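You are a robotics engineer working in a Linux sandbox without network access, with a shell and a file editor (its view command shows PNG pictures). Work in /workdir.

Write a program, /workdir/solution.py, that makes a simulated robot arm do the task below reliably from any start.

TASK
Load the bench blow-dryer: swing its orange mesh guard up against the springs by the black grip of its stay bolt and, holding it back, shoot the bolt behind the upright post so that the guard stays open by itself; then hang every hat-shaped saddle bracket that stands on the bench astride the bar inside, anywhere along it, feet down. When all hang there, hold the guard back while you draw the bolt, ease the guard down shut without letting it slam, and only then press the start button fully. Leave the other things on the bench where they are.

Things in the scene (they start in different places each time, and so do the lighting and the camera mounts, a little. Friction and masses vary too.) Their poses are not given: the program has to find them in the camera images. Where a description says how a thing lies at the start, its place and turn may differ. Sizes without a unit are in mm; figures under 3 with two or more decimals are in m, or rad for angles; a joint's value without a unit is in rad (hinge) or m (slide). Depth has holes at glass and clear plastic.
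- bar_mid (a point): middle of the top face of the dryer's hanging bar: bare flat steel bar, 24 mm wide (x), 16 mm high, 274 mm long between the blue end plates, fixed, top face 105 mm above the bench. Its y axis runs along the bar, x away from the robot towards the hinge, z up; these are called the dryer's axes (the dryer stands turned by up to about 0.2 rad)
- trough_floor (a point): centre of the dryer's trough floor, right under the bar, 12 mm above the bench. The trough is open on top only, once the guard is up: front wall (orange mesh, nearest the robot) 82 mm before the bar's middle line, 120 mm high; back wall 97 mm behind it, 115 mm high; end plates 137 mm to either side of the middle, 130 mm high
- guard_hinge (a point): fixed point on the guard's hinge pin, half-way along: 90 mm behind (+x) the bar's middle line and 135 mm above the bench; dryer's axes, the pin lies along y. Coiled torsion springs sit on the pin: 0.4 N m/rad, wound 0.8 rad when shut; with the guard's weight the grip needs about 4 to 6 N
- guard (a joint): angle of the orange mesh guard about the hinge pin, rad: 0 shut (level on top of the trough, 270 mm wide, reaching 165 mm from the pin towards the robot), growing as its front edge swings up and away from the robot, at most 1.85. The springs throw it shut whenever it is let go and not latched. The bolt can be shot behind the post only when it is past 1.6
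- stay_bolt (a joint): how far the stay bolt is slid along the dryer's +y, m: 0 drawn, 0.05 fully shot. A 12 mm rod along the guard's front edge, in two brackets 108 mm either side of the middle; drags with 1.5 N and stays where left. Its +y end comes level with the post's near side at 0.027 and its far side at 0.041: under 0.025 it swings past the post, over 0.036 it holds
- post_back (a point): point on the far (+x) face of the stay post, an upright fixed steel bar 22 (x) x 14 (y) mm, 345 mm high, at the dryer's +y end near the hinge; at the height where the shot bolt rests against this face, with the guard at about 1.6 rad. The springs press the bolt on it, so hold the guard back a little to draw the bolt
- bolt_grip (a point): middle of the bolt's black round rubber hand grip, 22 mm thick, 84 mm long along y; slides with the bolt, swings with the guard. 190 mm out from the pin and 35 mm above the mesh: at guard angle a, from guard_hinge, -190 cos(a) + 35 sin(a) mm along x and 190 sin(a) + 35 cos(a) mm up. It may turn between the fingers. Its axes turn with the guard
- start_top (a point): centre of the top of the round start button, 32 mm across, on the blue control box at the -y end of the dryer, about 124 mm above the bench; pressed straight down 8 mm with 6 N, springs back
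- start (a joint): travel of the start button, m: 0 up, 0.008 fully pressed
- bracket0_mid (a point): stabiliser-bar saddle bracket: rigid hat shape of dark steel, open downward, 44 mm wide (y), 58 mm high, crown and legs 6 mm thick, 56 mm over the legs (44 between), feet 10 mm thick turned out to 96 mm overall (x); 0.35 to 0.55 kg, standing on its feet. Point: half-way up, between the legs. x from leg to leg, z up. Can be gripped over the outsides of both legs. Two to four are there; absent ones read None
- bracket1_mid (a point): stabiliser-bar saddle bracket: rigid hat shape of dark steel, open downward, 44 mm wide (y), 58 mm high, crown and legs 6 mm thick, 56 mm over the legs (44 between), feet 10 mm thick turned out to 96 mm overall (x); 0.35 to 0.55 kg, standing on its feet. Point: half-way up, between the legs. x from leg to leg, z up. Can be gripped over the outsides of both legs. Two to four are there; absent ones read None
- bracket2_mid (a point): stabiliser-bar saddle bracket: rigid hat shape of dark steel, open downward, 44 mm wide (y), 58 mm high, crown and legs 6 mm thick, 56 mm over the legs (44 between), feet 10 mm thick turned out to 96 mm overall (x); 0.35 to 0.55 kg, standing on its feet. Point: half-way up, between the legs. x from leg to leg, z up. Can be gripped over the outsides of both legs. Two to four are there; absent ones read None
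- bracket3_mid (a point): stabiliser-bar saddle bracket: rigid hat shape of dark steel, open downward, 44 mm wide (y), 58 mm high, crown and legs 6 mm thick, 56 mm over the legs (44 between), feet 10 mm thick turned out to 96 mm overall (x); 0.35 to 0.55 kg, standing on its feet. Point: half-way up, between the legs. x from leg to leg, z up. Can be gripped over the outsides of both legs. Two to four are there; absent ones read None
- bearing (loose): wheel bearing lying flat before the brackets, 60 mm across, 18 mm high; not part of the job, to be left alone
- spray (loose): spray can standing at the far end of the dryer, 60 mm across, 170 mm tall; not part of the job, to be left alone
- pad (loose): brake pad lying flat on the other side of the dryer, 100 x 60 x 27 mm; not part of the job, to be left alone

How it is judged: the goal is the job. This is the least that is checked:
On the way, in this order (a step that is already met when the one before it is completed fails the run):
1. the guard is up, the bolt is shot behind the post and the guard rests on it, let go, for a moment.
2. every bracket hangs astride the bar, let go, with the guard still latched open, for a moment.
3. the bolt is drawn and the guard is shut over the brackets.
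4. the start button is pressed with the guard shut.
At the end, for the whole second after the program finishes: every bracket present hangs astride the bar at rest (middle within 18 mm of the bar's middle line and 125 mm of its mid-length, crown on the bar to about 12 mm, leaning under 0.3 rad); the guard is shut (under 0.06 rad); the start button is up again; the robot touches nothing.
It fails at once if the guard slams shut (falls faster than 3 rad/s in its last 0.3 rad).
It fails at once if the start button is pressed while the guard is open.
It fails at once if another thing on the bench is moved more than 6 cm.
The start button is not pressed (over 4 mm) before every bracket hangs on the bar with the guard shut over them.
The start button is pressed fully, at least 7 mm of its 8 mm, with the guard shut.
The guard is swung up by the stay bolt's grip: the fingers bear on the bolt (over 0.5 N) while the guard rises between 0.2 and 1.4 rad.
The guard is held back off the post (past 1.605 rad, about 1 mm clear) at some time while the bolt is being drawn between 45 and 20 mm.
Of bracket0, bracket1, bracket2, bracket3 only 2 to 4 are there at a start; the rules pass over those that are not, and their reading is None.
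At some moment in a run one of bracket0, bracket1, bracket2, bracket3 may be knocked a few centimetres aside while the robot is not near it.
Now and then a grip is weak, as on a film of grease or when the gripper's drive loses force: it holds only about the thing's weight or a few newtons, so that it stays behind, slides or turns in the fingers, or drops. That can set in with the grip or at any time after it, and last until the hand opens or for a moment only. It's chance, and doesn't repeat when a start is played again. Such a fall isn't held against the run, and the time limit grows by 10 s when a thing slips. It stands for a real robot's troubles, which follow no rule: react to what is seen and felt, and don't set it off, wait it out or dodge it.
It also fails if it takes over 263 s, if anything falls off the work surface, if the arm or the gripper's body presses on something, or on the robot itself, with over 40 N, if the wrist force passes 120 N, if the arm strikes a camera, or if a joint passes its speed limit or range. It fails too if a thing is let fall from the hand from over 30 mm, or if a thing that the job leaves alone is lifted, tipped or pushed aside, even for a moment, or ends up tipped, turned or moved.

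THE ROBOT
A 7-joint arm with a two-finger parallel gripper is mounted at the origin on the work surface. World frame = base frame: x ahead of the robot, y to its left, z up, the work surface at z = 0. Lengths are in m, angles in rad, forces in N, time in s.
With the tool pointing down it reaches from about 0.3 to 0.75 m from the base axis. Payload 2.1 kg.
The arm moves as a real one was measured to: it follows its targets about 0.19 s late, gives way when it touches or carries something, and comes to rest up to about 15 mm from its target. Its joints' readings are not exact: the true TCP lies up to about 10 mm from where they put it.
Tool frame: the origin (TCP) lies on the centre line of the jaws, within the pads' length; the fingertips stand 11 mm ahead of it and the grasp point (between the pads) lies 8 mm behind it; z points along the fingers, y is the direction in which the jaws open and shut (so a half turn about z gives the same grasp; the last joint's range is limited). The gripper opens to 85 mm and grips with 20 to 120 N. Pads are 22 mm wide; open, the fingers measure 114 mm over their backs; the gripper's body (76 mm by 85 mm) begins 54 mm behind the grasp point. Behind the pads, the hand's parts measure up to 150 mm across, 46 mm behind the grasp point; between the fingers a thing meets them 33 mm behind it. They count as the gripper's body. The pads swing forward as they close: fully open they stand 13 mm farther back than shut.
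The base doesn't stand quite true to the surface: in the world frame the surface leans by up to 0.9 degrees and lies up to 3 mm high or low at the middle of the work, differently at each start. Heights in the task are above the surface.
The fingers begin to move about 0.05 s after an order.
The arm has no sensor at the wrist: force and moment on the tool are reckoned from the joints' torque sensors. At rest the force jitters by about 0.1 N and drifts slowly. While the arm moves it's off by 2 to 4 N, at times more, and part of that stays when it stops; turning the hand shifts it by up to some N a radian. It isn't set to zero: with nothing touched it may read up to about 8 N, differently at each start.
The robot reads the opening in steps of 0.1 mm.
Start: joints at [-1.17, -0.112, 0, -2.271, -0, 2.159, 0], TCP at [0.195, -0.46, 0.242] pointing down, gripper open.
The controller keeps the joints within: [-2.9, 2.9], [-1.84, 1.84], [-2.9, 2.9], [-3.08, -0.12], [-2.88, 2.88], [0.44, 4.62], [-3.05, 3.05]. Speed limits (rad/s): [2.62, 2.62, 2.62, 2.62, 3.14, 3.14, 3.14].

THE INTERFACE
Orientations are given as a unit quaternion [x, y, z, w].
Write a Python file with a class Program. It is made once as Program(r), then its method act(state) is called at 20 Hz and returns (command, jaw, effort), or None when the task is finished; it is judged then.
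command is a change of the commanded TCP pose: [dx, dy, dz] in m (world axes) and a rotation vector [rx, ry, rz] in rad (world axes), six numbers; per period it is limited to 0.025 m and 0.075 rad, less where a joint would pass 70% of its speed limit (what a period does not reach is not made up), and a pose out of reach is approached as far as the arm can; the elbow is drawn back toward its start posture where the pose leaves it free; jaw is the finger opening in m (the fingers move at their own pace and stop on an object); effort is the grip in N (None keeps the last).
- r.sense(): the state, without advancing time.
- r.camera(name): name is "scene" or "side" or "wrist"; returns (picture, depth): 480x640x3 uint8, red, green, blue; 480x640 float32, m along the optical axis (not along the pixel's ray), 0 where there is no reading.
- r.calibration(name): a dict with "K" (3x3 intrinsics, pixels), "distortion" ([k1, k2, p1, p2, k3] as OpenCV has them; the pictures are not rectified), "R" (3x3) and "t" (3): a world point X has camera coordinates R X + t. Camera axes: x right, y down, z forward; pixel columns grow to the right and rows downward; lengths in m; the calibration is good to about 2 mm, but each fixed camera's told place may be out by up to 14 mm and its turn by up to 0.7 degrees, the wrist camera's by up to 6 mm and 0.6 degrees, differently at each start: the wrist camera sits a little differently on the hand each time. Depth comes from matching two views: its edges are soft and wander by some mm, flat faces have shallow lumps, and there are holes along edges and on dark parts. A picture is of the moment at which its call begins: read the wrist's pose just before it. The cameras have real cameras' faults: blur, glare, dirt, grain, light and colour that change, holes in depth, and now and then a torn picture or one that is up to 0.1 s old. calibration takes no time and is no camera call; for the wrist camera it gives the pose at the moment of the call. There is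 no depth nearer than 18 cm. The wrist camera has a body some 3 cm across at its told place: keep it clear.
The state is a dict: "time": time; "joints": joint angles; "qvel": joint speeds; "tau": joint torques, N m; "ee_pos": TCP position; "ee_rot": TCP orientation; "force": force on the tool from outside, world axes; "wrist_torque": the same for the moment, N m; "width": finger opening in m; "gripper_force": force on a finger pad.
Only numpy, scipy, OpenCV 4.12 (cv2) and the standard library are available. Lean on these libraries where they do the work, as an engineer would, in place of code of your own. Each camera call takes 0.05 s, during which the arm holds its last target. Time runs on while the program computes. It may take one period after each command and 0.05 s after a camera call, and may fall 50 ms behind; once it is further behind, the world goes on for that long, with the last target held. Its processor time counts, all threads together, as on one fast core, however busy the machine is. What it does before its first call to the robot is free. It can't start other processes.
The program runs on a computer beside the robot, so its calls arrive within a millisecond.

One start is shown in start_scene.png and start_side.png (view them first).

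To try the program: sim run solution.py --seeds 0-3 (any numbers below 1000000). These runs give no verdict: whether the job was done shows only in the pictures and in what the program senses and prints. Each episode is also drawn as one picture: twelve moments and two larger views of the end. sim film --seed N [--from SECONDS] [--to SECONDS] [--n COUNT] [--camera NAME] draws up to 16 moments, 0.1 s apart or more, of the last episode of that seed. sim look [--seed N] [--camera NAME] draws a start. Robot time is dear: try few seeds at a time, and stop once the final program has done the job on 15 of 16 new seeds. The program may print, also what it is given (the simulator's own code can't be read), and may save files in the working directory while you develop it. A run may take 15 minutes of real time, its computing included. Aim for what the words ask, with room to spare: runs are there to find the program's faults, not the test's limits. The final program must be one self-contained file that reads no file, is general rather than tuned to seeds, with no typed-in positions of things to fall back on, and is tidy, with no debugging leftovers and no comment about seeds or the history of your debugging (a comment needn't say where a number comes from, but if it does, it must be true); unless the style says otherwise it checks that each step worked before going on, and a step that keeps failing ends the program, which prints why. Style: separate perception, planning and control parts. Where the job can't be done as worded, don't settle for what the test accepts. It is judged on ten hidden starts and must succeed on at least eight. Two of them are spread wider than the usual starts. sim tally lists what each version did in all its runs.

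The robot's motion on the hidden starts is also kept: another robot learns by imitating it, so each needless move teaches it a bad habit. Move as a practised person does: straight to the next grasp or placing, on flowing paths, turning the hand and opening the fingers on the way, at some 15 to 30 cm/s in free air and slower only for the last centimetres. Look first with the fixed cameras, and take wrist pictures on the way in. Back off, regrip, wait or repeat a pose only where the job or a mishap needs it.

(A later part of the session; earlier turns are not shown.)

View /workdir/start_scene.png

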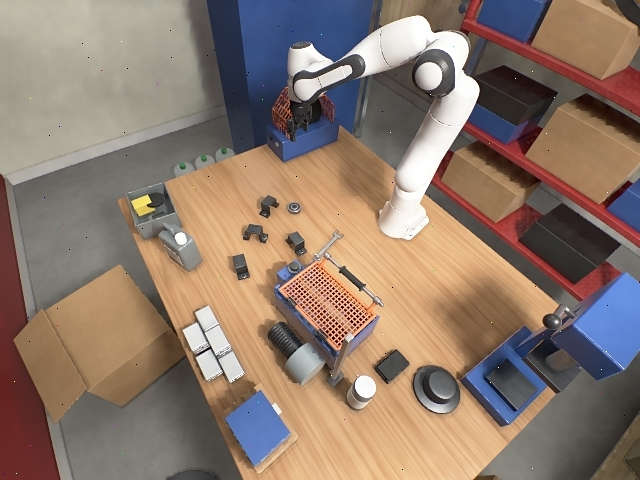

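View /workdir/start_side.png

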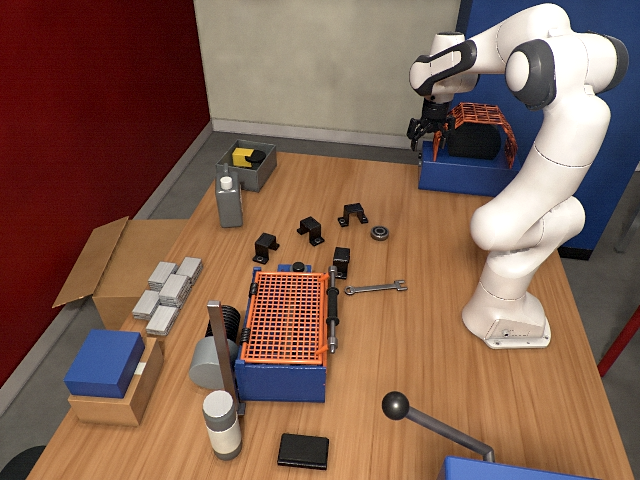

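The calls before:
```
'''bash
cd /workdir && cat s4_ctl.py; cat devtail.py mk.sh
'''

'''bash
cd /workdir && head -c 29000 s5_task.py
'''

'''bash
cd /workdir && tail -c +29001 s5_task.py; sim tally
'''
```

```text
# ======================================================================================
# Control
# ======================================================================================

PERIOD = 0.05
# The arm as fitted to its free motion: springs and dampers at the flange and in the joints,
# dry friction, and a delay. The link masses are estimates.
DELAY = 0.11
FLANGE_STIFFNESS = np.repeat([440.0, 11.0], 3)
FLANGE_DAMPING = np.repeat([41.0, 1.4], 3)
JOINT_STIFFNESS = np.array([30.0, 28.0, 39.0, 17.0, 26.0, 35.0, 10.0])
JOINT_DAMPING = np.array([4.0, 6.4, 4.8, 3.9, 2.8, 3.2, 1.15])
JOINT_FRICTION = np.array([0.50, 0.95, 0.33, 0.73, 0.65, 0.92, 0.30])
JOINT_INERTIA = 0.07
LINK_MASSES = np.array([2.9, 2.9, 2.2, 2.2, 2.3, 1.8, 1.9])
LINK_CENTRES = np.array([(0, -0.03, -0.07), (0, -0.07, 0.03), (0.04, 0.02, -0.04), (-0.04, 0.04, 0.025),
                         (0, 0.04, -0.11), (0.05, 0, 0.005), (0, 0, 0.13)])
# The second-order response that the hand is made to have.
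RESPONSE_LAG, RESPONSE_MASS = 0.16, 0.009
TRIM_RATE = 1.6
JOINT_STEP = 0.52 * PERIOD * np.array([2.62] * 4 + [3.14] * 3)     # a larger step might be cut short unseen


def damped_inverse(jacobian):
    return jacobian.T @ np.linalg.inv(jacobian @ jacobian.T + 2e-4 * np.eye(6))


def target_lead(frames, joint_speed, velocity, acceleration, error, load):
    """How far the target must lie from the hand's wanted pose to overcome the arm's damping,
    inertia and friction, and to bear a load."""
    jacobian = point_jacobian(frames, TOOL_LENGTH)[1][0]
    flange = point_jacobian(frames, 0.12)[1][0]
    axes, origins = frames[0, :, :3, 2], frames[0, :, :3, 3]
    centres = origins + np.einsum('lij,lj->li', frames[0, :, :3, :3], LINK_CENTRES)
    levers = np.cross(axes, centres[:, None] - origins) * np.tri(7)[..., None]
    inertia = np.einsum('l,lik,ljk->ij', LINK_MASSES, levers, levers) + JOINT_INERTIA * np.eye(7)
    stiffness = flange.T * FLANGE_STIFFNESS @ flange + np.diag(JOINT_STIFFNESS)
    damping = flange.T * FLANGE_DAMPING @ flange + np.diag(JOINT_DAMPING)
    inverse = damped_inverse(jacobian)
    speed = inverse @ velocity + joint_speed - inverse @ jacobian @ joint_speed
    sense = np.tanh((speed + inverse @ error) / 0.025)
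    torque = damping @ speed + inertia @ inverse @ acceleration + JOINT_FRICTION * sense - jacobian[:3].T @ load
    return jacobian @ np.linalg.solve(stiffness, torque)


def pose_change_to_twist(pose, change):
    """A small change of a pose's six numbers as a shift and a rotation vector in world axes."""
    pitch, yaw = pose[4:]
    turn = turn_z(yaw) @ [change[3] * np.cos(pitch), change[4], change[5] - change[3] * np.sin(pitch)]
    return np.r_[change[:3], turn]


class Arm:
    """Follows trajectories: leads the target by the arm's model and trims out what error is left."""

    def __init__(self, state):
        self.time = state['time']
        self.sent_position, self.sent_rotation = state['ee_pos'].copy(), Rotation.from_quat(state['ee_rot'])
        self.forces = deque(maxlen=12)
        self.observe(state)
        self.reference, self.velocity = self.pose.copy(), np.zeros(6)
        self.wanted, self.wanted_velocity = self.pose.copy(), np.zeros(6)
        self.history = deque([np.r_[self.time, self.wanted]], 8)
        self.trajectory, self.clock, self.wait_at = None, 0.0, np.inf
        self.error, self.trim = np.zeros(6), np.zeros(6)
        self.contact = np.zeros(3)                      # direction of an expected contact, not to be trimmed
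        self.tethered = False                           # holding the guard: errors are left to the arm's give
        self.held_up = False                            # the last step was cut well short by a speed limit
        self.load = np.zeros(3)                         # force expected on the hand
        self.jaw, self.effort = JAW_OPEN, 40.0

    @property
    def force(self):
        return np.mean(list(self.forces)[-3:], 0)

    @property
    def steady_force(self):
        return np.median(self.forces, 0)

    @property
    def width(self):
        return self.state['width']

    @property
    def time_left(self):
        return 0.0 if self.trajectory is None else self.trajectory.times[-1] - self.clock

    def distance_to(self, pose):
        return np.linalg.norm(self.pose[:3] - pose[:3])

    def follow(self, poses, limits):
        self.trajectory = Trajectory(poses, limits, pose_length(self.velocity))
        self.clock, self.wait_at, self.contact = 0.0, np.inf, np.zeros(3)

    def move(self, legs):
        """Start along legs of (pose, speed, corner radius), flowing on from the present motion."""
        legs = [leg for leg in legs[:-1] if pose_length(leg[0] - self.reference) > 0.002] + legs[-1:]
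        speed = pose_length(self.velocity)
        if speed > 0.06:
            lead = self.velocity * speed / (2 * ACCELERATION)
            legs = [(self.reference + lead, speed, 0.9 * pose_length(lead))] + legs
        self.follow(*round_corners(self.reference, legs))

    def bend(self, change):
        """Shift the rest of the trajectory."""
        if self.time_left > 0.15:
            self.trajectory.bend(change, self.clock, max(0.3, pose_length(change) / 0.06))
        else:
            self.move([(self.trajectory.poses[-1] + change, SLOW, 0)])

    def stop(self, direction=None):
        """Stop, and bring the reference back to where the hand is: wholly, or along a direction."""
        self.trajectory, self.velocity, self.wanted_velocity = None, np.zeros(6), np.zeros(6)
        lag = (self.pose - self.reference)[:3]
        self.reference = moved(self.reference, lag if direction is None else direction * (direction @ lag))
        self.wanted = self.reference.copy()
        self.history = deque([np.r_[self.time, self.wanted]], 8)

    def observe(self, state):
        self.state = state
        self.pose = hand_pose(state['ee_pos'], Rotation.from_quat(state['ee_rot']).as_matrix())
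        self.forces.append(state['force'])

    def command(self, now):
        dt, self.time = np.clip(now - self.time, PERIOD, 2.2 * PERIOD), now
        before = self.reference
        if self.trajectory is not None:
            self.clock += dt * np.clip((self.wait_at - self.clock) / 0.15, 0, 0.3 if self.held_up else 1)
            self.reference = self.trajectory.at(self.clock)
        self.velocity = (self.reference - before) / dt
        for share in np.arange(1, 11) / 10:
            pull = before + share * (self.reference - before) - self.wanted
            acceleration = (pull - RESPONSE_LAG * self.wanted_velocity) / RESPONSE_MASS
            self.wanted_velocity = self.wanted_velocity + acceleration * dt / 10
            self.wanted = self.wanted + self.wanted_velocity * dt / 10
        self.history.append(np.r_[now, self.wanted])
        free_error = self._update_trim(dt)
        frames = link_frames(self.state['joints'][None])
        offset = self.trim + target_lead(frames, self.state['qvel'], pose_change_to_twist(self.wanted, self.wanted_velocity),
                                         pose_change_to_twist(self.wanted, acceleration), free_error, self.load)
        rotation = Rotation.from_rotvec(offset[3:]) * Rotation.from_matrix(hand_rotation(self.wanted))
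        step = self.wanted[:3] + offset[:3] - self.sent_position
        turn = (rotation * self.sent_rotation.inv()).as_rotvec()
        joint_step = damped_inverse(point_jacobian(frames, TOOL_LENGTH)[1][0]) @ np.r_[step, turn]
        excess = max(1, np.linalg.norm(step) / 0.0245, np.linalg.norm(turn) / 0.074, np.abs(joint_step / JOINT_STEP).max())
        step, turn, self.held_up = step / excess, turn / excess, excess > 2
        self.sent_position = self.sent_position + step
        self.sent_rotation = Rotation.from_rotvec(turn) * self.sent_rotation
        return np.r_[step, turn], self.jaw, self.effort

    def _update_trim(self, dt):
        past = np.array(self.history).T
        expected = np.array([np.interp(self.state['time'] - DELAY, past[0], row) for row in past[1:]])
        self.error = pose_change_to_twist(expected, expected - self.pose)
        free_error = moved(self.error, -self.contact * (self.contact @ self.error[:3])) * (not self.tethered and not self.held_up)
        limit = np.repeat([0.05, 0.15], 3)
        self.trim = np.clip(self.trim + TRIM_RATE * dt * free_error, -limit, limit)
        return free_error



import pickle as _pk, os as _os, time as _tm
_P=Program
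class _R:
    def __init__(s,r,d): s.r=r;s.d=d;s.k=0
    def sense(s): return s.r.sense()
    def calibration(s,n): return s.r.calibration(n)
    def camera(s,n):
        st=s.r.sense();c=s.r.calibration(n);im,z=s.r.camera(n)
        with open(f'{s.d}/{s.k:04d}.pkl','wb') as f:_pk.dump((n,st,c,cv2.imencode('.jpg',im)[1],np.uint16(np.minimum(z,6)*1e4)),f)
        s.k+=1;return im,z
class Program(_P):
    def __init__(s,r):
        i=20
        while True:
            try: _os.mkdir(f'data/r{i}');break
            except FileExistsError: i+=1
        print('log',i);s.f=open(f'data/r{i}/log','wb');super().__init__(_R(r,f'data/r{i}'))
    def act(s,st):
        t=_tm.process_time();o=super().act(st);a=s.arm
        _pk.dump((st,a.reference.copy(),a.error.copy(),a.trim.copy(),a.pose.copy(),_tm.process_time()-t,None if s.dryer is None else (s.dryer.origin,s.dryer.axes),s.wrist.shift,o,[(m.frame.origin,m.frame.yaw,m.confirmed_at) for m in s.brackets]),s.f);s.f.flush()
        return o
cat s1_head.py s2_perc.py s3_plan.py s4_ctl.py s5_task.py > solution.py; cp solution.py sol.py; cat solution.py devtail.py > dev.py
```

```text
# ======================================================================================
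# Task
# ======================================================================================

GRIP_JAW, GRIP_EFFORT = 0.044, 25.0
HANG_JAW, BRACKET_EFFORT = 0.072, 80.0
SPRING_FORCE, BRACKET_WEIGHT = 5.0, 4.4
TRIES = 4


class Dropped(Exception):
    """The bracket has left the fingers."""


class Program:
    """The job as a generator that yields once per control period while the arm runs on."""

    def __init__(self, r):
        face_bank(CROWN_SIZE)
        face_bank((BUTTON_SIZE,))
        self.robot = r
        self.fixed = [Camera(r, name, 1) for name in ('scene', 'side')]
        self.wrist = Camera(r, 'wrist', 2)
        self.arm = Arm(r.sense())
        self.plane = np.zeros(3)        # the bench, as last seen from the wrist
        self.picture_time = -np.inf
        self.dryer = self.swing = self.clutter = self.latched_pose = None
        self.bar, self.button, self.bench_map = Landmark(), Landmark(), BenchMap()
        self.brackets = []              # landmarks of the brackets standing on the bench
        self.hung = []                  # places of the brackets along the bar
        self.bar_in_doubt = False       # a picture has shown them otherwise
        self.leaning = []               # those of them that were seen to lean
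        self.lost = []                  # where brackets that are neither were last
        self.vacated = []               # where brackets stood
        self.dismissed = []             # where a supposed bracket was not
        self.steps = self.job()

    def act(self, state):
        self.arm.observe(state)
        try:
            next(self.steps)
        except StopIteration:
            return None
        except Failure as failure:
            self.say(f'stopped: {failure}')
            return None
        return self.arm.command(self.robot.sense()['time'])

    def say(self, text):
        print(f'{self.now:5.1f} s  {text}')

    @property
    def now(self):
        return self.arm.state['time']

    def job(self):
        self.survey()
        yield from self.take_shut_grip()
        yield from self.open_and_latch()
        for _ in range(TRIES):
            yield from self.hang_all()
            if (yield from self.take_open_grip()):
                break
        else:
            raise Failure("could not finish loading and take the bolt's grip again")
        if not self.hung:
            raise Failure('no bracket was found')
        yield from self.unlatch()
        yield from self.shut_guard()
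        yield from self.press_start()
        self.say(f'done, with {len(self.hung)} brackets hung')

    # ---- looking -----------------------------------------------------------------------

    def fixed_view(self, camera):
        view = camera.take()
        plane = view.find_bench(np.zeros(3), self.dryer)
        if plane is None:
            return None
        view.level(plane, np.array([0.5, 0, 0]))
        return view

    def survey(self):
        if not any(self.wrist.calibrate_on_fingers() for _ in range(TRIES)):
            self.say('the fingertips were not made out; the wrist camera is used as told')
        for _ in range(TRIES):
            views = [view for view in map(self.fixed_view, self.fixed) if view is not None]
            self.dryer = dryer_from_afar(views) if views else None
            if self.dryer is not None:
                break
        else:
            raise Failure('the dryer is not to be seen')
        self.brackets = [Landmark(frame) for frame in brackets_from_afar(views, self.dryer)]
        self.clutter = cKDTree(find_clutter(views, self.dryer))
        self.say(f'found the dryer and {len(self.brackets)} brackets')

    def glance(self, gap):
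        """A wrist view, if the last is so many seconds old. Whatever it shows is noted in passing."""
        if self.now - self.picture_time < gap - 0.01:
            return None
        self.picture_time = self.now
        view = self.wrist.take()
        plane = view.find_bench(self.plane, self.dryer)
        self.plane = self.plane if plane is None else plane
        view.level(self.plane, view.state['ee_pos'])
        self.bench_map.add(view)
        if self.arm.state['gripper_force'] < 1:
            self.note_brackets(view)
        button = find_button(view, self.dryer)
        if button is not None:
            self.button.add(Frame.standing(button, 0), view.drift(button) * [1, 1, 1, 0], self.now)
        if self.latched_pose is not None and over_box(self.dryer.local(self.arm.pose[:3]), TROUGH, 0.08):
            self.note_bar(view)
        return view

    def note_brackets(self, view):
        frames = find_brackets(view, self.dryer)
        pairs = sorted((np.linalg.norm(frame.origin[:2] - mark.frame.origin[:2]), i, j)
                       for i, frame in enumerate(frames) for j, mark in enumerate(self.brackets))
        marks = {}
        for distance, i, j in pairs:
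            if distance < 0.09 and i not in marks and self.brackets[j] not in marks.values():
                marks[i] = self.brackets[j]
        for i, frame in enumerate(frames):
            if i not in marks:
                marks[i] = Landmark()
                self.brackets.append(marks[i])
            marks[i].add(frame, view.drift(frame.origin), self.now, self.dryer.origin[2])

    def note_bar(self, view):
        """Refer the dryer's frame to the bar, and check that the hung brackets are on it."""
        offset = bar_offset(view, self.dryer, self.hung)
        if offset is not None:
            along = self.dryer.axes[:, 1]
            drift = view.drift(view.frame.origin)[:3]
            self.bar.add(Frame(self.dryer.world(offset), self.dryer.axes), np.r_[drift - along * (along @ drift), 0],
                         self.now, self.dryer.origin[2])
            if self.bar.confirmed_at == self.now:
                self.dryer = self.bar.frame
        if self.bar.confirmed_at > 0 and not self.bar_in_doubt and not bar_as_expected(view, self.dryer, self.hung):
            self.say('the brackets on the bar are not as they were left')
            self.bar_in_doubt = True

    def spots_from_afar(self):
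        """Places where the fixed cameras show something like a bracket that is not known."""
        spots = []
        for camera in self.fixed:
            view = self.fixed_view(camera)
            yield
            if view is None:
                continue
            known = [mark.frame.origin for mark in self.brackets] + self.dismissed + spots
            spots += [np.r_[spot, self.dryer.origin[2]] for spot in bracket_spots(view, self.dryer)
                      if all(np.linalg.norm(spot - other[:2]) > 0.06 for other in known)]
            yield
        return spots

    def standing_and_hung(self, but=None):
        return ([mark.frame for mark in self.brackets if mark is not but]
                + [Frame(self.dryer.world([0, place, HUNG_FEET]), self.dryer.axes) for place in self.hung])

    def obstacles(self, but=None):
        return Obstacles(self.dryer, self.clutter, self.standing_and_hung(but))

    # ---- small moves -------------------------------------------------------------------

    def wait(self, seconds, until=lambda: False):
        end = self.now + seconds
        while self.now < end - 0.01 and not until():
            yield
        return until()

    def arrive(self, within):
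        """Run the trajectory out, until the hand is near its end. False, and stopped, if it runs into something."""
        arm = self.arm
        rest, end = arm.steady_force, self.now + arm.time_left + 1.0
        while self.now < end and (arm.time_left > 0.1 or arm.distance_to(arm.trajectory.poses[-1]) > within):
            if np.linalg.norm(arm.force - rest) > 16 and np.linalg.norm(arm.error[:3]) > 0.008:
                arm.stop(unit(arm.error[:3]))
                return False
            yield
        return True

    def feel(self, direction, threshold, rest):
        """Run the trajectory until something holds the hand back along a direction. False if nothing does."""
        arm = self.arm
        arm.contact = direction
        end = self.now + max(arm.time_left, 0) + 0.5
        while self.now < end:
            if (rest - arm.force) @ direction > threshold and arm.error[:3] @ direction > 0.0005 * threshold:
                break
            yield
        arm.stop(direction)
        return self.now < end

    def close_on(self, size, effort):
        """Shut the fingers. True if they stop on something of that size."""
        arm = self.arm
        arm.jaw, arm.effort = 0.0, effort
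        before, end = np.inf, self.now + 1.0
        while self.now < end and arm.width > size - 0.005:
            if abs(arm.width - before) < 0.0008 and arm.width < size + 0.003 and arm.state['gripper_force'] > 2:
                break
            before = arm.width
            yield
        return size - 0.005 < arm.width < size + 0.012

    def let_go(self, jaw):
        arm = self.arm
        if arm.tethered:
            arm.stop()
        arm.jaw, arm.load, arm.tethered = jaw, np.zeros(3), False
        yield from self.wait(0.8, lambda: arm.state['gripper_force'] < 1 and arm.width > jaw - 0.016)

    def way_out(self):
        """First leg away from where the hand is: off the bolt, or up clear of the dryer and the brackets."""
        pose = self.arm.reference
        height = self.dryer.origin[2] + CARRY_HEIGHT
        if self.arm.distance_to(self.latched_pose) < 0.03:
            return backed_off(pose, 0.065), 0.22, 0.04
        if pose[2] > height - 0.02:
            return pose, FAST, 0.0
        if over_box(self.dryer.local(pose[:3]), TROUGH):
            return moved(pose, (height - pose[2]) * UP), 0.24, 0.07
        return at_height(pose, height), 0.24, 0.07

    def open_when_clear(self):
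        """Spread the fingers once they are out of the trough and off the bolt."""
        x, y, z = self.dryer.local(self.arm.pose[:3])
        if y < -0.17 or x < -0.02 and z > 0.16 or z > 0.36:
            self.arm.jaw = JAW_OPEN

    # ---- the guard ---------------------------------------------------------------------

    def take_shut_grip(self):
        """Fly to the bolt's grip, fixing the dryer's place on the way in, and close on it."""
        arm = self.arm
        mark = Landmark(self.dryer)
        swing, slides = GuardSwing(self.dryer), []
        slide = 0.01                                    # the bolt may start part of the way along
        for attempt in range(TRIES):
            grasp, look = swing.pose(0, slide), moved(swing.look_pose(), 0.015 * attempt * UP)
            legs = [(look, FAST, 0.06), (backed_off(grasp, 0.045), 0.16, 0.02), (grasp, SLOW, 0)]
            if attempt == 0:
                # Bow the path away from the base, which also takes the camera over the brackets.
                via = (arm.reference + look) / 2
                via[:2] *= max(1, 0.46 / np.linalg.norm(via[:2]))
                via[4] = 0
                legs.insert(0, (via, FAST, 0.25))
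            arm.move(legs)
            arm.wait_at = arm.trajectory.time_near(backed_off(grasp, 0.06))
            mark.confirmed_at, deadline = -np.inf, self.now + arm.wait_at + 1.5
            while self.now < deadline and (mark.confirmed_at < 0 or arm.distance_to(grasp) > 0.11):
                near = arm.distance_to(look) < 0.11
                view = self.glance(0.15 if near else 0.4)
                found = dryer_from_bolt(view, self.dryer) if view is not None and near else None
                if found is not None:
                    mark.add(found[0], view.drift(found[0].origin), self.now)
                    slides.append(found[1])
                    self.dryer = swing.dryer = mark.frame
                    slide = np.median(slides)
                    arm.bend(swing.pose(0, slide) - grasp)
                    grasp = swing.pose(0, slide)
                    arm.wait_at = arm.wait_at if mark.confirmed_at < 0 else np.inf
                yield
            if mark.confirmed_at < 0:
                continue
            arm.jaw = GRIP_JAW + 0.008
            if (yield from self.arrive(0.005)) and (yield from self.close_on(0.022, GRIP_EFFORT)):
                swing.taken_at(arm.pose, slide)
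                self.say(f'holding the bolt, slid by {slide * 1000:.0f} mm')
                self.swing = swing
                return
            yield from self.let_go(GRIP_JAW)
            arm.move([(backed_off(arm.reference, 0.06), STEADY, 0)])
            yield from self.arrive(0.02)
            arm.jaw = JAW_OPEN
        raise Failure("could not take hold of the bolt's grip")

    def swing_guard(self, angles, speeds, until):
        """Carry the grip along its arc through some angles. Returns, still moving, once the hand passes one."""
        arm, swing = self.arm, self.swing
        start, slide = swing.locate(arm.reference)
        arm.follow(*swing.arc(arm.reference, [start, *angles], [speeds[0], *speeds], slide))
        arm.tethered = True
        end = self.now + arm.time_left + 0.8
        while self.now < end and (until - swing.locate(arm.pose)[0]) * (angles[-1] - start) > 0:
            arm.load = arm.load + 0.3 * (-SPRING_FORCE * swing.tangent(swing.locate(arm.wanted)[0]) - arm.load)
            if arm.width < 0.012:
                raise Failure("the bolt's grip slid out of the fingers")
            if np.linalg.norm(arm.error[:3]) > 0.05:
                raise Failure('the guard is jammed')
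            yield

    def slide_bolt(self, sense):
        """Slide the bolt, on until its end stop is felt. Returns whether it was."""
        arm = self.arm
        way = sense * self.dryer.axes[:, 1]
        start = arm.reference if arm.trajectory is None else arm.trajectory.poses[-1]
        end = moved(start, (BOLT_TRAVEL * (sense > 0) - self.swing.locate(start)[1]) * self.dryer.axes[:, 1])
        rest = arm.steady_force
        arm.move([(start, SLOW, 0.01), (end, 0.12, 0.002), (moved(end, 0.065 * way), 0.06, 0)])
        stopped = yield from self.feel(way, 9.0, rest)
        print('   slide', stopped, self.swing.locate(arm.pose))
        return stopped

    def open_and_latch(self):
        arm, swing = self.arm, self.swing
        angles, speeds = [0.15, 1.5], [0.14, 0.2]
        for attempt in range(TRIES):
            back = HOLD_BACK_ANGLE + 0.025 * attempt
            yield from self.swing_guard(angles + [back], speeds + [0.15], back - 0.05)
            shot = yield from self.slide_bolt(1)
            if shot and swing.locate(arm.pose)[1] > BOLT_TRAVEL - 0.012:
                # Ease the guard forward until the post takes the springs' load off the hand.
                rest = arm.steady_force
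                yield from self.swing_guard([LATCH_ANGLE + 0.02, LATCH_ANGLE - 0.2], [SLOW, FEELING], back - 0.03)
                held = yield from self.feel(-swing.tangent(LATCH_ANGLE), 8.0, rest)
                angle = swing.locate(arm.pose)[0]
                if held and abs(angle - LATCH_ANGLE) < 0.08:
                    self.say(f'the guard rests on the post at {angle:.2f} rad')
                    self.latched_pose = arm.pose.copy()
                    return (yield from self.let_go(GRIP_JAW))
            self.say('the bolt did not latch')
            yield from self.slide_bolt(-1)
            angles, speeds = [], []
        yield from self.shut_guard()
        raise Failure('the bolt does not latch behind the post')

    def take_open_grip(self):
        """Rise to the latched grip, checking the bar and the bench on the way. False if work is left."""
        arm, swing = self.arm, self.swing
        angle, slide = swing.locate(self.latched_pose)
        grasp = np.r_[self.latched_pose[:3], swing.pose(angle)[3:]]
        above = backed_off(grasp, 0.065)
        legs = [(above, FAST, 0.04), (grasp, 0.12, 0)]
        if arm.distance_to(grasp) > 0.08:
            out = self.way_out()
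            x, y, _ = self.dryer.local(out[0][:3])
            rise = np.r_[self.dryer.world([min(x, 0), (y + slide) / 2, 0.39]), (out[0][3:] + grasp[3:]) / 2]
            legs = [out, (rise, FAST, 0.07)] + legs
        arm.move(legs)
        spots = yield from self.spots_from_afar()
        while arm.distance_to(above) > 0.09 and arm.time_left > 0 and not (spots or self.bar_in_doubt):
            if self.dryer.local(arm.pose[:3])[2] > 0.17:
                self.glance(0.2)
            yield
        self.brackets += [Landmark(Frame.standing(spot, 0)) for spot in spots]
        if self.brackets or self.bar_in_doubt:
            return False
        arm.jaw = GRIP_JAW
        if (yield from self.arrive(0.004)) and (yield from self.close_on(0.022, GRIP_EFFORT)):
            swing.taken_at(arm.pose, BOLT_TRAVEL)
            return True
        yield from self.let_go(GRIP_JAW)
        return False

    def unlatch(self):
        arm, swing = self.arm, self.swing
        for attempt in range(TRIES):
            back = HOLD_BACK_ANGLE + 0.025 * attempt
            yield from self.swing_guard([back], [0.12], back - 0.04)
            drawn = yield from self.slide_bolt(-1)
            if drawn and swing.locate(arm.pose)[1] < 0.015:
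                return self.say('the bolt is drawn')
        raise Failure('the bolt cannot be drawn')

    def shut_guard(self):
        """Lower the guard until the trough takes its load, and only then let go."""
        arm, swing = self.arm, self.swing
        yield from self.swing_guard([1.5, 0.5, 0.15, 0.03, -0.2], [0.17, 0.2, SLOW, FEELING, FEELING], 0.14)
        landed = yield from self.feel(-swing.tangent(0), 9.0, arm.steady_force)
        angle = swing.locate(arm.pose)[0]
        if not landed or angle > 0.11:
            raise Failure(f'the guard does not come to rest on the trough (at {angle:.2f} rad)')
        self.say(f'the guard is down at {angle:.2f} rad')
        self.latched_pose = None
        yield from self.let_go(GRIP_JAW)

    # ---- the brackets ------------------------------------------------------------------

    def hang_all(self):
        mishaps = 0
        while self.brackets or self.lost or self.bar_in_doubt:
            if mishaps > 3 * TRIES:
                raise Failure('the brackets keep going wrong')
            if self.lost:
                mishaps += 1
                yield from self.recover(self.lost.pop())
                continue
            if not self.brackets:
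                mishaps += 1
                yield from self.check_bar()
                continue
            for mark in sorted(self.brackets, key=lambda m: np.linalg.norm(m.frame.origin - self.dryer.origin)):
                plan = self.grasp_for(mark)
                yield
                if plan is not None:
                    plan = yield from self.fetch(mark, plan)
                    break
            if plan is None:
                mishaps += 1
                yield from self.look_again(mark)
                continue
            self.brackets.remove(mark)
            self.vacated.append(mark.frame.origin)
            try:
                if not (yield from self.hang(*plan)):
                    mishaps += 1
                    self.brackets.append(Landmark(mark.frame))
            except Dropped:
                self.say('the bracket slid out of the fingers')
                self.arm.jaw, self.arm.load = HANG_JAW, np.zeros(3)
                self.lost.append(self.arm.pose[:3])

    def grasp_for(self, mark):
        slots = free_slots(self.hung, len(self.brackets))
        return plan_grasp(mark.frame, slots, self.obstacles(mark), self.arm.reference[5])

    def fetch(self, mark, plan):
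        """Go to a bracket, looking at it on the way down, and close on it. Returns (grasp, slot) or None."""
        arm, planned, (grasp, slot) = self.arm, mark.frame, plan
        look_level = self.dryer.origin[2] + LOOK_HEIGHT + 0.015
        seen_from, deadline = np.inf, self.head_for(mark, grasp)
        while mark.confirmed_at < seen_from or arm.pose[2] > look_level:
            if self.now > deadline:
                self.say('a bracket is not where it was expected')
                return None
            self.open_when_clear()
            near = np.linalg.norm((arm.pose - grasp)[:2]) < 0.11
            if near:
                seen_from = min(seen_from, self.now)
            if arm.pose[2] > look_level - 0.025 and (near or arm.pose[2] > look_level + 0.03):
                self.glance(0.35 if not near else 0.2 if arm.pose[2] > look_level + 0.04 else 0.15)
            if mark.frame is not planned:
                change = np.r_[mark.frame.origin - planned.origin, 0, 0, wrap_half(mark.frame.yaw - planned.yaw)]
                planned = mark.frame
                small = np.linalg.norm(change[:3]) < 0.03 and abs(change[5]) < 0.25
                if small and self.obstacles(mark).clearance((grasp + change)[None])[0] > LEAST_GAP - 0.002:
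                    arm.bend(change)
                    grasp = grasp + change
                else:
                    yield
                    plan = self.grasp_for(mark)
                    if plan is None:
                        return None
                    yield
                    grasp, slot = plan
                    deadline = self.head_for(mark, grasp)
            if mark.confirmed_at >= seen_from and np.linalg.norm(arm.error[:2]) < 0.007:
                arm.wait_at = np.inf
            yield
        arm.wait_at, arm.jaw = np.inf, JAW_OPEN
        print('   grasp', self.dryer.local(grasp[:3]).round(3), grasp[3:].round(2), slot)
        if (yield from self.arrive(0.006)) and (yield from self.close_on(CROWN_SIZE[0], BRACKET_EFFORT)):
            return grasp, slot
        self.say('the fingers did not close on the bracket')
        yield from self.let_go(JAW_OPEN)
        return None

    def head_for(self, mark, grasp):
        """Start towards a grasp, to wait above it until the bracket has been seen. Returns a deadline for that."""
        arm, bench = self.arm, mark.frame.origin[2]
        above = at_height(grasp, bench + CARRY_HEIGHT)
        near = np.linalg.norm((arm.reference - above)[:2]) < 0.08 and arm.reference[2] > bench + 0.09
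        if near and pose_length(np.r_[0, 0, 0, (above - arm.reference)[3:]]) < 0.1:
            above = at_height(grasp, np.clip(arm.reference[2] - 0.02, bench + LOOK_HEIGHT + 0.02, above[2]))
        out = (arm.reference, FAST, 0.0) if near else self.way_out()
        legs = plan_route(arm.reference, [out], (above, FAST, 0.07), self.obstacles(mark))
        arm.move(legs + [(at_height(grasp, grasp[2] + 0.025), STEADY, 0.01), (grasp, SLOW, 0)])
        arm.wait_at = arm.trajectory.time_near(at_height(grasp, bench + LOOK_HEIGHT - 0.01))
        return self.now + arm.wait_at + 1.2

    def holding(self, steps, size=CROWN_SIZE[0]):
        """Run some steps, watching that the bracket stays between the fingers."""
        while True:
            if self.arm.width < size - 0.009:
                raise Dropped
            try:
                next(steps)
            except StopIteration as stop:
                return stop.value
            yield

    def hang(self, grasp, slot):
        """Hang the held bracket on the bar and let go. False if it had to be put back on the bench."""
        arm, blocked = self.arm, 0
        for _ in range(2 * TRIES):
            outcome = yield from self.holding(self.carry_to_bar(grasp, slot))
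            if outcome == 'hung':
                self.hung.append(slot)
                self.say(f'bracket {len(self.hung)} hangs on the bar')
                yield from self.let_go(HANG_JAW)
                return True
            if outcome == 'weak':
                self.say('the grip is weak: setting the bracket down to grip it afresh')
                yield from self.holding(self.put_back(grasp))
                yield from self.let_go(JAW_OPEN)
                arm.move([(grasp, SLOW, 0)])
                yield from self.arrive(0.005)
                yield from self.close_on(CROWN_SIZE[0], BRACKET_EFFORT)
                continue
            if outcome == 'blocked':
                self.say('the bracket did not go down over the bar')
                blocked += 1
                if blocked == 3:
                    break
            slot = yield from self.holding(self.recheck_slot(slot, grasp[3]))
        yield from self.holding(self.put_back(grasp))
        yield from self.let_go(JAW_OPEN)
        return False

    def carry_to_bar(self, grasp, slot):
        """Carry the held bracket over the bar and lower it astride until the bar takes it.

        Returns 'hung'; 'blocked' if it lands too high; 'unsure' if the hung ones have shifted;
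        or 'weak' if the grip fails while the bracket is still being lifted.
        """
        arm, bench = self.arm, self.dryer.origin[2]
        seat = hang_pose(self.dryer, slot, grasp[3])
        above = np.r_[seat[:2], bench + CARRY_HEIGHT, seat[3:]]
        lifting = arm.distance_to(grasp) < 0.03
        lifts = [(at_height(grasp, bench + height), 0.24, radius)
                 for height, radius in ((0.155, 0.075), (0.185, 0.08), (CARRY_HEIGHT + 0.01, 0.055))]
        legs = plan_route(arm.reference, lifts if lifting else [self.way_out()], (above, FAST, 0.045),
                          self.obstacles(), loaded=True)
        arm.move(legs + [(moved(seat, 0.03 * UP), 0.16, 0.01), (moved(seat, 0.008 * UP), SLOW, 0.002),
                         (moved(seat, -0.03 * UP), FEELING, 0)])
        gate = arm.wait_at = arm.trajectory.time_near(moved(seat, 0.06 * UP))
        deadline, weak_periods, slipped = self.now + gate + 1.0, 0, False
        arm.load = -BRACKET_WEIGHT * UP
        while True:
            weak = arm.state['gripper_force'] < 0.5 * BRACKET_EFFORT
            weak_periods, slipped = (weak_periods + 1) * weak, slipped or weak
            if weak_periods >= 4 and np.linalg.norm((arm.reference - grasp)[:2]) < 0.05:
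                return 'weak'
            off = (arm.pose - seat)[:3] @ self.dryer.axes
            if np.linalg.norm(off[:2]) < (0.17 if self.hung else 0.12) and off[2] > 0.085:
                self.glance(0.2)
                if self.bar_in_doubt:
                    return 'unsure'
                change = hang_pose(self.dryer, slot, grasp[3]) - seat
                if change.any():
                    arm.bend(change)
                    seat = seat + change
            if abs(off[0]) < 0.005 and abs(off[1]) < 0.012 or self.now > deadline:
                break
            yield
        arm.wait_at = np.inf
        if slipped:                                     # it may hang lower in the fingers, and land early
            arm.move([(moved(seat, -0.03 * UP), 0.07, 0)])
        rest = arm.steady_force
        landed = yield from self.feel(-UP, 5.5, rest)
        height = (arm.pose - seat)[2]
        print('   landed', landed, ((arm.pose - seat)[:3] @ self.dryer.axes * 1000).round(1))
        return 'hung' if height < 0.042 else 'blocked'

    def recheck_slot(self, slot, roll):
        """Hold the bracket where the camera sees its place on the bar. Returns the nearest free place."""
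        arm = self.arm
        pose = hang_pose(self.dryer, slot - 0.085 + 0.1 * roll, roll)
        pose[2] = self.dryer.origin[2] + CARRY_HEIGHT + 0.06
        arm.move([self.way_out(), (pose, FAST, 0)])
        self.recount_hung((yield from self.steady_view()))
        return min(free_slots(self.hung, len(self.brackets) + 1), key=lambda place: abs(place - slot))

    def put_back(self, grasp):
        """Set the held bracket down where it was taken."""
        arm = self.arm
        legs = []
        if np.linalg.norm((arm.reference - grasp)[:2]) > 0.06:
            above = at_height(grasp, self.dryer.origin[2] + CARRY_HEIGHT)
            legs = plan_route(arm.reference, [self.way_out()], (above, FAST, 0.05), self.obstacles(), loaded=True)
        low = at_height(grasp, np.clip(arm.reference[2], grasp[2] + 0.012, grasp[2] + 0.04))
        arm.move(legs + [(low, 0.22, 0.005), (moved(grasp, 0.01 * UP), 0.12, 0.004), (moved(grasp, -0.008 * UP), FEELING, 0)])
        yield from self.wait(arm.time_left, lambda: arm.time_left < 1.2)
        yield from self.feel(-UP, 7.0, arm.steady_force)

    # ---- mishaps -----------------------------------------------------------------------

    def steady_view(self):
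        """Let the hand come to rest and take two pictures. Returns the second."""
        yield from self.arrive(0.004)
        for _ in range(2):
            yield from self.wait(0.15)
            view = self.glance(0)
        return view

    def recount_hung(self, view):
        """Take the places on the bar from a steady view. Any bracket that has left it counts as lost."""
        along, cover = bar_cover(view, self.dryer)
        seen, count = hung_brackets(view, self.dryer), len(self.hung)
        unseen = [place for place in self.hung if all(abs(place - other) > 0.036 for other in seen)]
        hidden = [place for
```

```text
 place in unseen if not (cover[np.abs(along - place) < 0.014] < 0).any()]
        self.hung = seen + hidden[:max(count - len(seen), 0)]
        self.leaning = [place for place in seen if hung_lean(view, self.dryer, place) > MOST_LEAN]
        self.lost += [self.dryer.world([0, place, 0]) for place in unseen if place not in hidden][:count - len(self.hung)]
        self.bar_in_doubt = False
        print('   recount', np.round(seen, 3), np.round(self.hung, 3), self.leaning)

    def check_bar(self):
        """With the hand empty, look at the hung brackets, and seat afresh any that leans."""
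        arm = self.arm
        self.recount_hung((yield from self.inspect(self.dryer.world([0, np.mean(self.hung or [0]), 0]))))
        for place in self.leaning[:1]:
            self.say('a hung bracket leans: seating it afresh')
            seat = moved(hang_pose(self.dryer, place, 0), 0.006 * UP)
            arm.jaw = JAW_OPEN
            arm.move([(at_height(seat, self.dryer.origin[2] + CARRY_HEIGHT), FAST, 0.04),
                      (moved(seat, 0.05 * UP), STEADY, 0.01), (seat, 0.06, 0)])
            if (yield from self.arrive(0.004)):
                yield from self.close_on(CROWN_SIZE[0], BRACKET_EFFORT)
                arm.move([(moved(seat, 0.008 * UP), SLOW, 0)])
                yield from self.arrive(0.003)
            yield from self.let_go(JAW_OPEN)
            self.bar_in_doubt = True

    def inspect(self, spot, turn=0.0):
        """Bring the camera over a spot. Returns a steady view of it."""
        arm, obstacles = self.arm, self.obstacles()
        yaw = self.dryer.yaw + turn
        if not over_box(self.dryer.local(spot), TROUGH, 0.15) and abs(arm.reference[5]) < 1.6:
            yaw = arm.reference[5] + turn
        xy = spot[:2] - 0.035 * turn_z(yaw)[:2, 1]
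        xy *= min(1, 0.7 / np.linalg.norm(xy))
        lowest = 0.32 if over_box(self.dryer.local(spot), TROUGH) else 0.21
        poses = np.array([np.r_[np.r_[xy, self.dryer.origin[2] + height] + self.dryer.axes @ shift, 0, 0, yaw]
                          for height in np.arange(lowest, 0.4, 0.055)
                          for shift in ((0, 0, 0), (-0.03, 0, 0), (0, -0.04, 0), (0, -0.08, 0), (-0.07, 0, 0))])
        gaps = obstacles.clearance(poses)
        pose = poses[np.argmax(np.minimum(gaps, 0.02))]
        legs = plan_route(arm.reference, [self.way_out()], (pose, FAST, 0.0), obstacles)
        arm.move(legs)
        while arm.time_left > 0.1:
            self.open_when_clear()
            yield
        return (yield from self.steady_view())

    def look_again(self, mark):
        """A bracket was not found, or could not be grasped, where it was thought to be."""
        start = self.now
        view = yield from self.inspect(mark.frame.origin)
        if mark.confirmed_at > start and self.grasp_for(mark) is not None:
            return
        self.brackets.remove(mark)
        if mark.confirmed_at > start:
            self.say('a bracket is hemmed in: moving it into the open')
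            return (yield from self.stand_in_the_open(view, mark.frame))
        if (yield from self.right_fallen(view)):
            return
        if mark.confirmed_at > 0:
            self.lost.append(mark.frame.origin)
        else:
            self.dismissed.append(mark.frame.origin)

    def recover(self, spot):
        """Find a lost bracket: standing on the bench, astride the bar, or fallen over."""
        hung, count = len(self.hung), len(self.hung) + len(self.brackets)
        spots = [spot]
        for attempt in range(2 * TRIES):
            view = yield from self.inspect(spots.pop(0), 0.0 if attempt < 3 else 0.6)
            if over_box(self.dryer.local(self.arm.pose[:3]), TROUGH, 0.08):
                self.recount_hung(view)
            if len(self.hung) + len(self.brackets) > count:
                return self.say('it stands on the bench' if len(self.hung) == hung else 'it hangs on the bar')
            if (yield from self.right_fallen(view)):
                return
            if not spots:
                spots = (yield from self.spots_from_afar()) + [self.dryer.world([0, y, 0]) for y in (-0.09, 0.05)] + [spot]
        raise Failure('a dropped bracket cannot be found')

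    def right_fallen(self, view):
        """If the view shows a fallen bracket, stand it on the bench again. Returns whether it showed one."""
        bracket = find_fallen_bracket(view, loose_points(view, self.dryer, self.standing_and_hung()))
        if bracket is not None:
            self.say(f'a bracket lies {np.arccos(bracket.axes[2, 2].clip(-1, 1)):.1f} rad off upright')
            yield from self.stand_in_the_open(view, bracket)
        return bracket is not None

    def stand_in_the_open(self, view, bracket):
        """Take a bracket by whichever side offers, and put it down where it can be taken from above."""
        arm = self.arm
        others = loose_points(view, self.dryer, self.standing_and_hung() + [bracket])
        others = others[box_distance(bracket.local(others), BRACKET) > 0.015][::4]
        obstacles = Obstacles(self.dryer, cKDTree(np.vstack([self.clutter.data, others])), self.standing_and_hung())
        under = np.r_[bracket.world([0, 0, BRACKET_HEIGHT / 2])[:2], view.bench]
        spots = [under] + self.bench_map.spots(under) + self.vacated
        plan = plan_regrasp(bracket, [spot for spot in spots if not on_dryer(self.dryer, spot, 0.03)], obstacles,
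                            arm.reference)
        if plan is None:
            raise Failure('a bracket cannot be grasped where it lies')
        print('   regrasp', self.dryer.local(bracket.origin).round(3), bracket.axes.round(2).tolist(), [np.round(x, 3) for x in plan[:3]])
        yield
        grasp, width, release, result = plan
        ready = backed_off(grasp, 0.06)
        arm.jaw = min(JAW_OPEN, width + 0.026)
        above = moved(ready, 0.07 * UP)
        legs = plan_route(arm.reference, [(arm.reference, FAST, 0.0)], (above, FAST, 0.04), obstacles)
        arm.move(legs + [(ready, STEADY, 0.02), (grasp, SLOW, 0)])
        try:
            if not ((yield from self.arrive(0.004)) and (yield from self.close_on(width, 100.0))):
                raise Dropped
            yield from self.holding(self.turn_over(grasp, release), width)
        except Dropped:
            self.lost.append(arm.pose[:3])
        else:
            if result.axes[2, 2] > 0.9:
                self.brackets.append(Landmark(result))
            else:
                self.lost.append(result.origin)
        yield from self.let_go(min(JAW_OPEN, width + 0.026))
        arm.move([(backed_off(arm.reference, 0.06), STEADY, 0)])
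        yield from self.wait(0.45)

    def turn_over(self, grasp, release):
        arm = self.arm
        far = np.linalg.norm((release - grasp)[:2]) > 0.15 or on_dryer(self.dryer, grasp[:3], 0.0)
        height = self.dryer.origin[2] + (CARRY_HEIGHT + 0.03 if far else 0.11)
        lifted, turned = (np.r_[pose[:2], max(height, grasp[2] + 0.05), pose[3:]] for pose in (grasp, release))
        legs = [(lifted, STEADY, 0.03), (turned, FAST, 0.03)]
        if far:
            legs = plan_route(grasp, legs[:1], legs[1], self.obstacles(), loaded=True)
        arm.move(legs + [(moved(release, 0.012 * UP), 0.14, 0.004), (moved(release, -0.015 * UP), FEELING, 0)])
        arm.load = -BRACKET_WEIGHT * UP
        yield from self.wait(arm.time_left, lambda: arm.time_left < 1.2 and arm.distance_to(release) < 0.04)
        yield from self.feel(-UP, 6.0, arm.steady_force)

    # ---- the button --------------------------------------------------------------------

    def press_start(self):
        arm = self.arm
        clear = backed_off(arm.reference, 0.06)
        over_box_top = self.dryer.world([(CONTROL_BOX[0] + CONTROL_BOX[1]) / 2, CONTROL_BOX[2], BUTTON_TOP + 0.11])
        legs = [(clear, 0.2, 0.035)]
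        if self.button.fixed_place() is None:
            arm.move(legs + [(np.r_[over_box_top, 0, 0, self.dryer.yaw], FAST, 0)])
            yield from self.steady_view()
            legs = []
        button = self.button.fixed_place()
        if button is None:
            raise Failure('the start button is not to be seen')
        top = np.r_[button[:2], self.dryer.origin[2] + BUTTON_TOP + TIP_AHEAD, 0, 0, self.dryer.yaw]
        for attempt in range(TRIES):
            arm.move(legs + [(moved(top, 0.095 * UP), FAST, 0.045), (moved(top, 0.012 * UP), 0.16, 0.004),
                             (moved(top, -0.06 * UP), 0.06, 0)])
            if attempt == 0:
                yield from self.check_guard_shut(top)
            arm.jaw, arm.effort = 0.0, 40.0
            yield from self.wait(3.0, lambda: arm.distance_to(top) < 0.02)
            pressed = yield from self.feel(-UP, 15.0, arm.steady_force)
            depth = (top - arm.pose)[2]
            arm.move([(moved(top, 0.04 * UP), STEADY, 0)])
            print('   button', self.dryer.local(button).round(4))
            if pressed and abs(depth - BUTTON_TRAVEL) < 0.006:
                self.say(f'pressed the start button by {depth * 1000:.0f} mm')
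                yield from self.arrive(0.005)
                return
            yield from self.arrive(0.005)
            legs = []
        raise Failure('the start button does not go down')

    def check_guard_shut(self, top):
        """Look at the guard on the way to the button."""
        arm, gaps = self.arm, []
        end = self.now + 3.0
        while self.now < end and np.linalg.norm((arm.pose - top)[:2]) > 0.04 and min(gaps, default=1) > 0.008:
            view = self.glance(0.15) if self.dryer.local(arm.pose[:3])[2] > 0.205 else None
            gap = None if view is None else guard_gap(view, self.dryer)
            if gap is not None:
                gaps.append(gap)
            yield
        print('   gaps', gaps)
        if len(gaps) > 1 and min(gaps) > 0.008:
            raise Failure('the guard stands ajar, so the start button is left alone')
versions 1-1: 8 runs
version 2, probe2.py: 4 runs, on seeds 0-1,4-5; peak wrist force 2 N, highest fall 0 mm, largest shift of a thing to be left alone 0 mm
version 3, dev.py: 1 runs, on seeds 1; peak wrist force 28 N, highest fall 0 mm, largest shift of a thing to be left alone 0 mm
version 4, dev.py: 1 runs, on seeds 1; peak wrist force 28 N, highest fall 26 mm, largest shift of a thing to be left alone 0 mm
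version 5, probe3.py: 1 runs, on seeds 1; peak wrist force 2 N, highest fall 0 mm, largest shift of a thing to be left alone 0 mm
version 6, dev.py: 1 runs, on seeds 1; peak wrist force 25 N, highest fall 0 mm, largest shift of a thing to be left alone 0 mm
version 7, probe4.py: 1 runs, on seeds 1; peak wrist force 2 N, highest fall 0 mm, largest shift of a thing to be left alone 0 mm
version 8, dev.py: 2 runs, on seeds 0-1; peak wrist force 24 N, highest fall 0 mm, largest shift of a thing to be left alone 0 mm
version 9, dev.py: 6 runs, on seeds 2-7; peak wrist force 65 N, highest fall 0 mm, largest shift of a thing to be left alone 0 mm
version 10, probe5.py: 1 runs, on seeds 1; peak wrist force 4 N, highest fall 0 mm, largest shift of a thing to be left alone 0 mm
version 11, dev.py: 4 runs, on seeds 3-4,6-7; peak wrist force 24 N, highest fall 0 mm, largest shift of a thing to be left alone 0 mm
version 12, dev.py: 4 runs, on seeds 0,7-9; peak wrist force 39 N, highest fall 0 mm, largest shift of a thing to be left alone 0 mm
version 13, dev.py: 4 runs, on seeds 0,7,9-10; peak wrist force 53 N, highest fall 0 mm, largest shift of a thing to be left alone 0 mm
The program as it stands hasn't run.
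```

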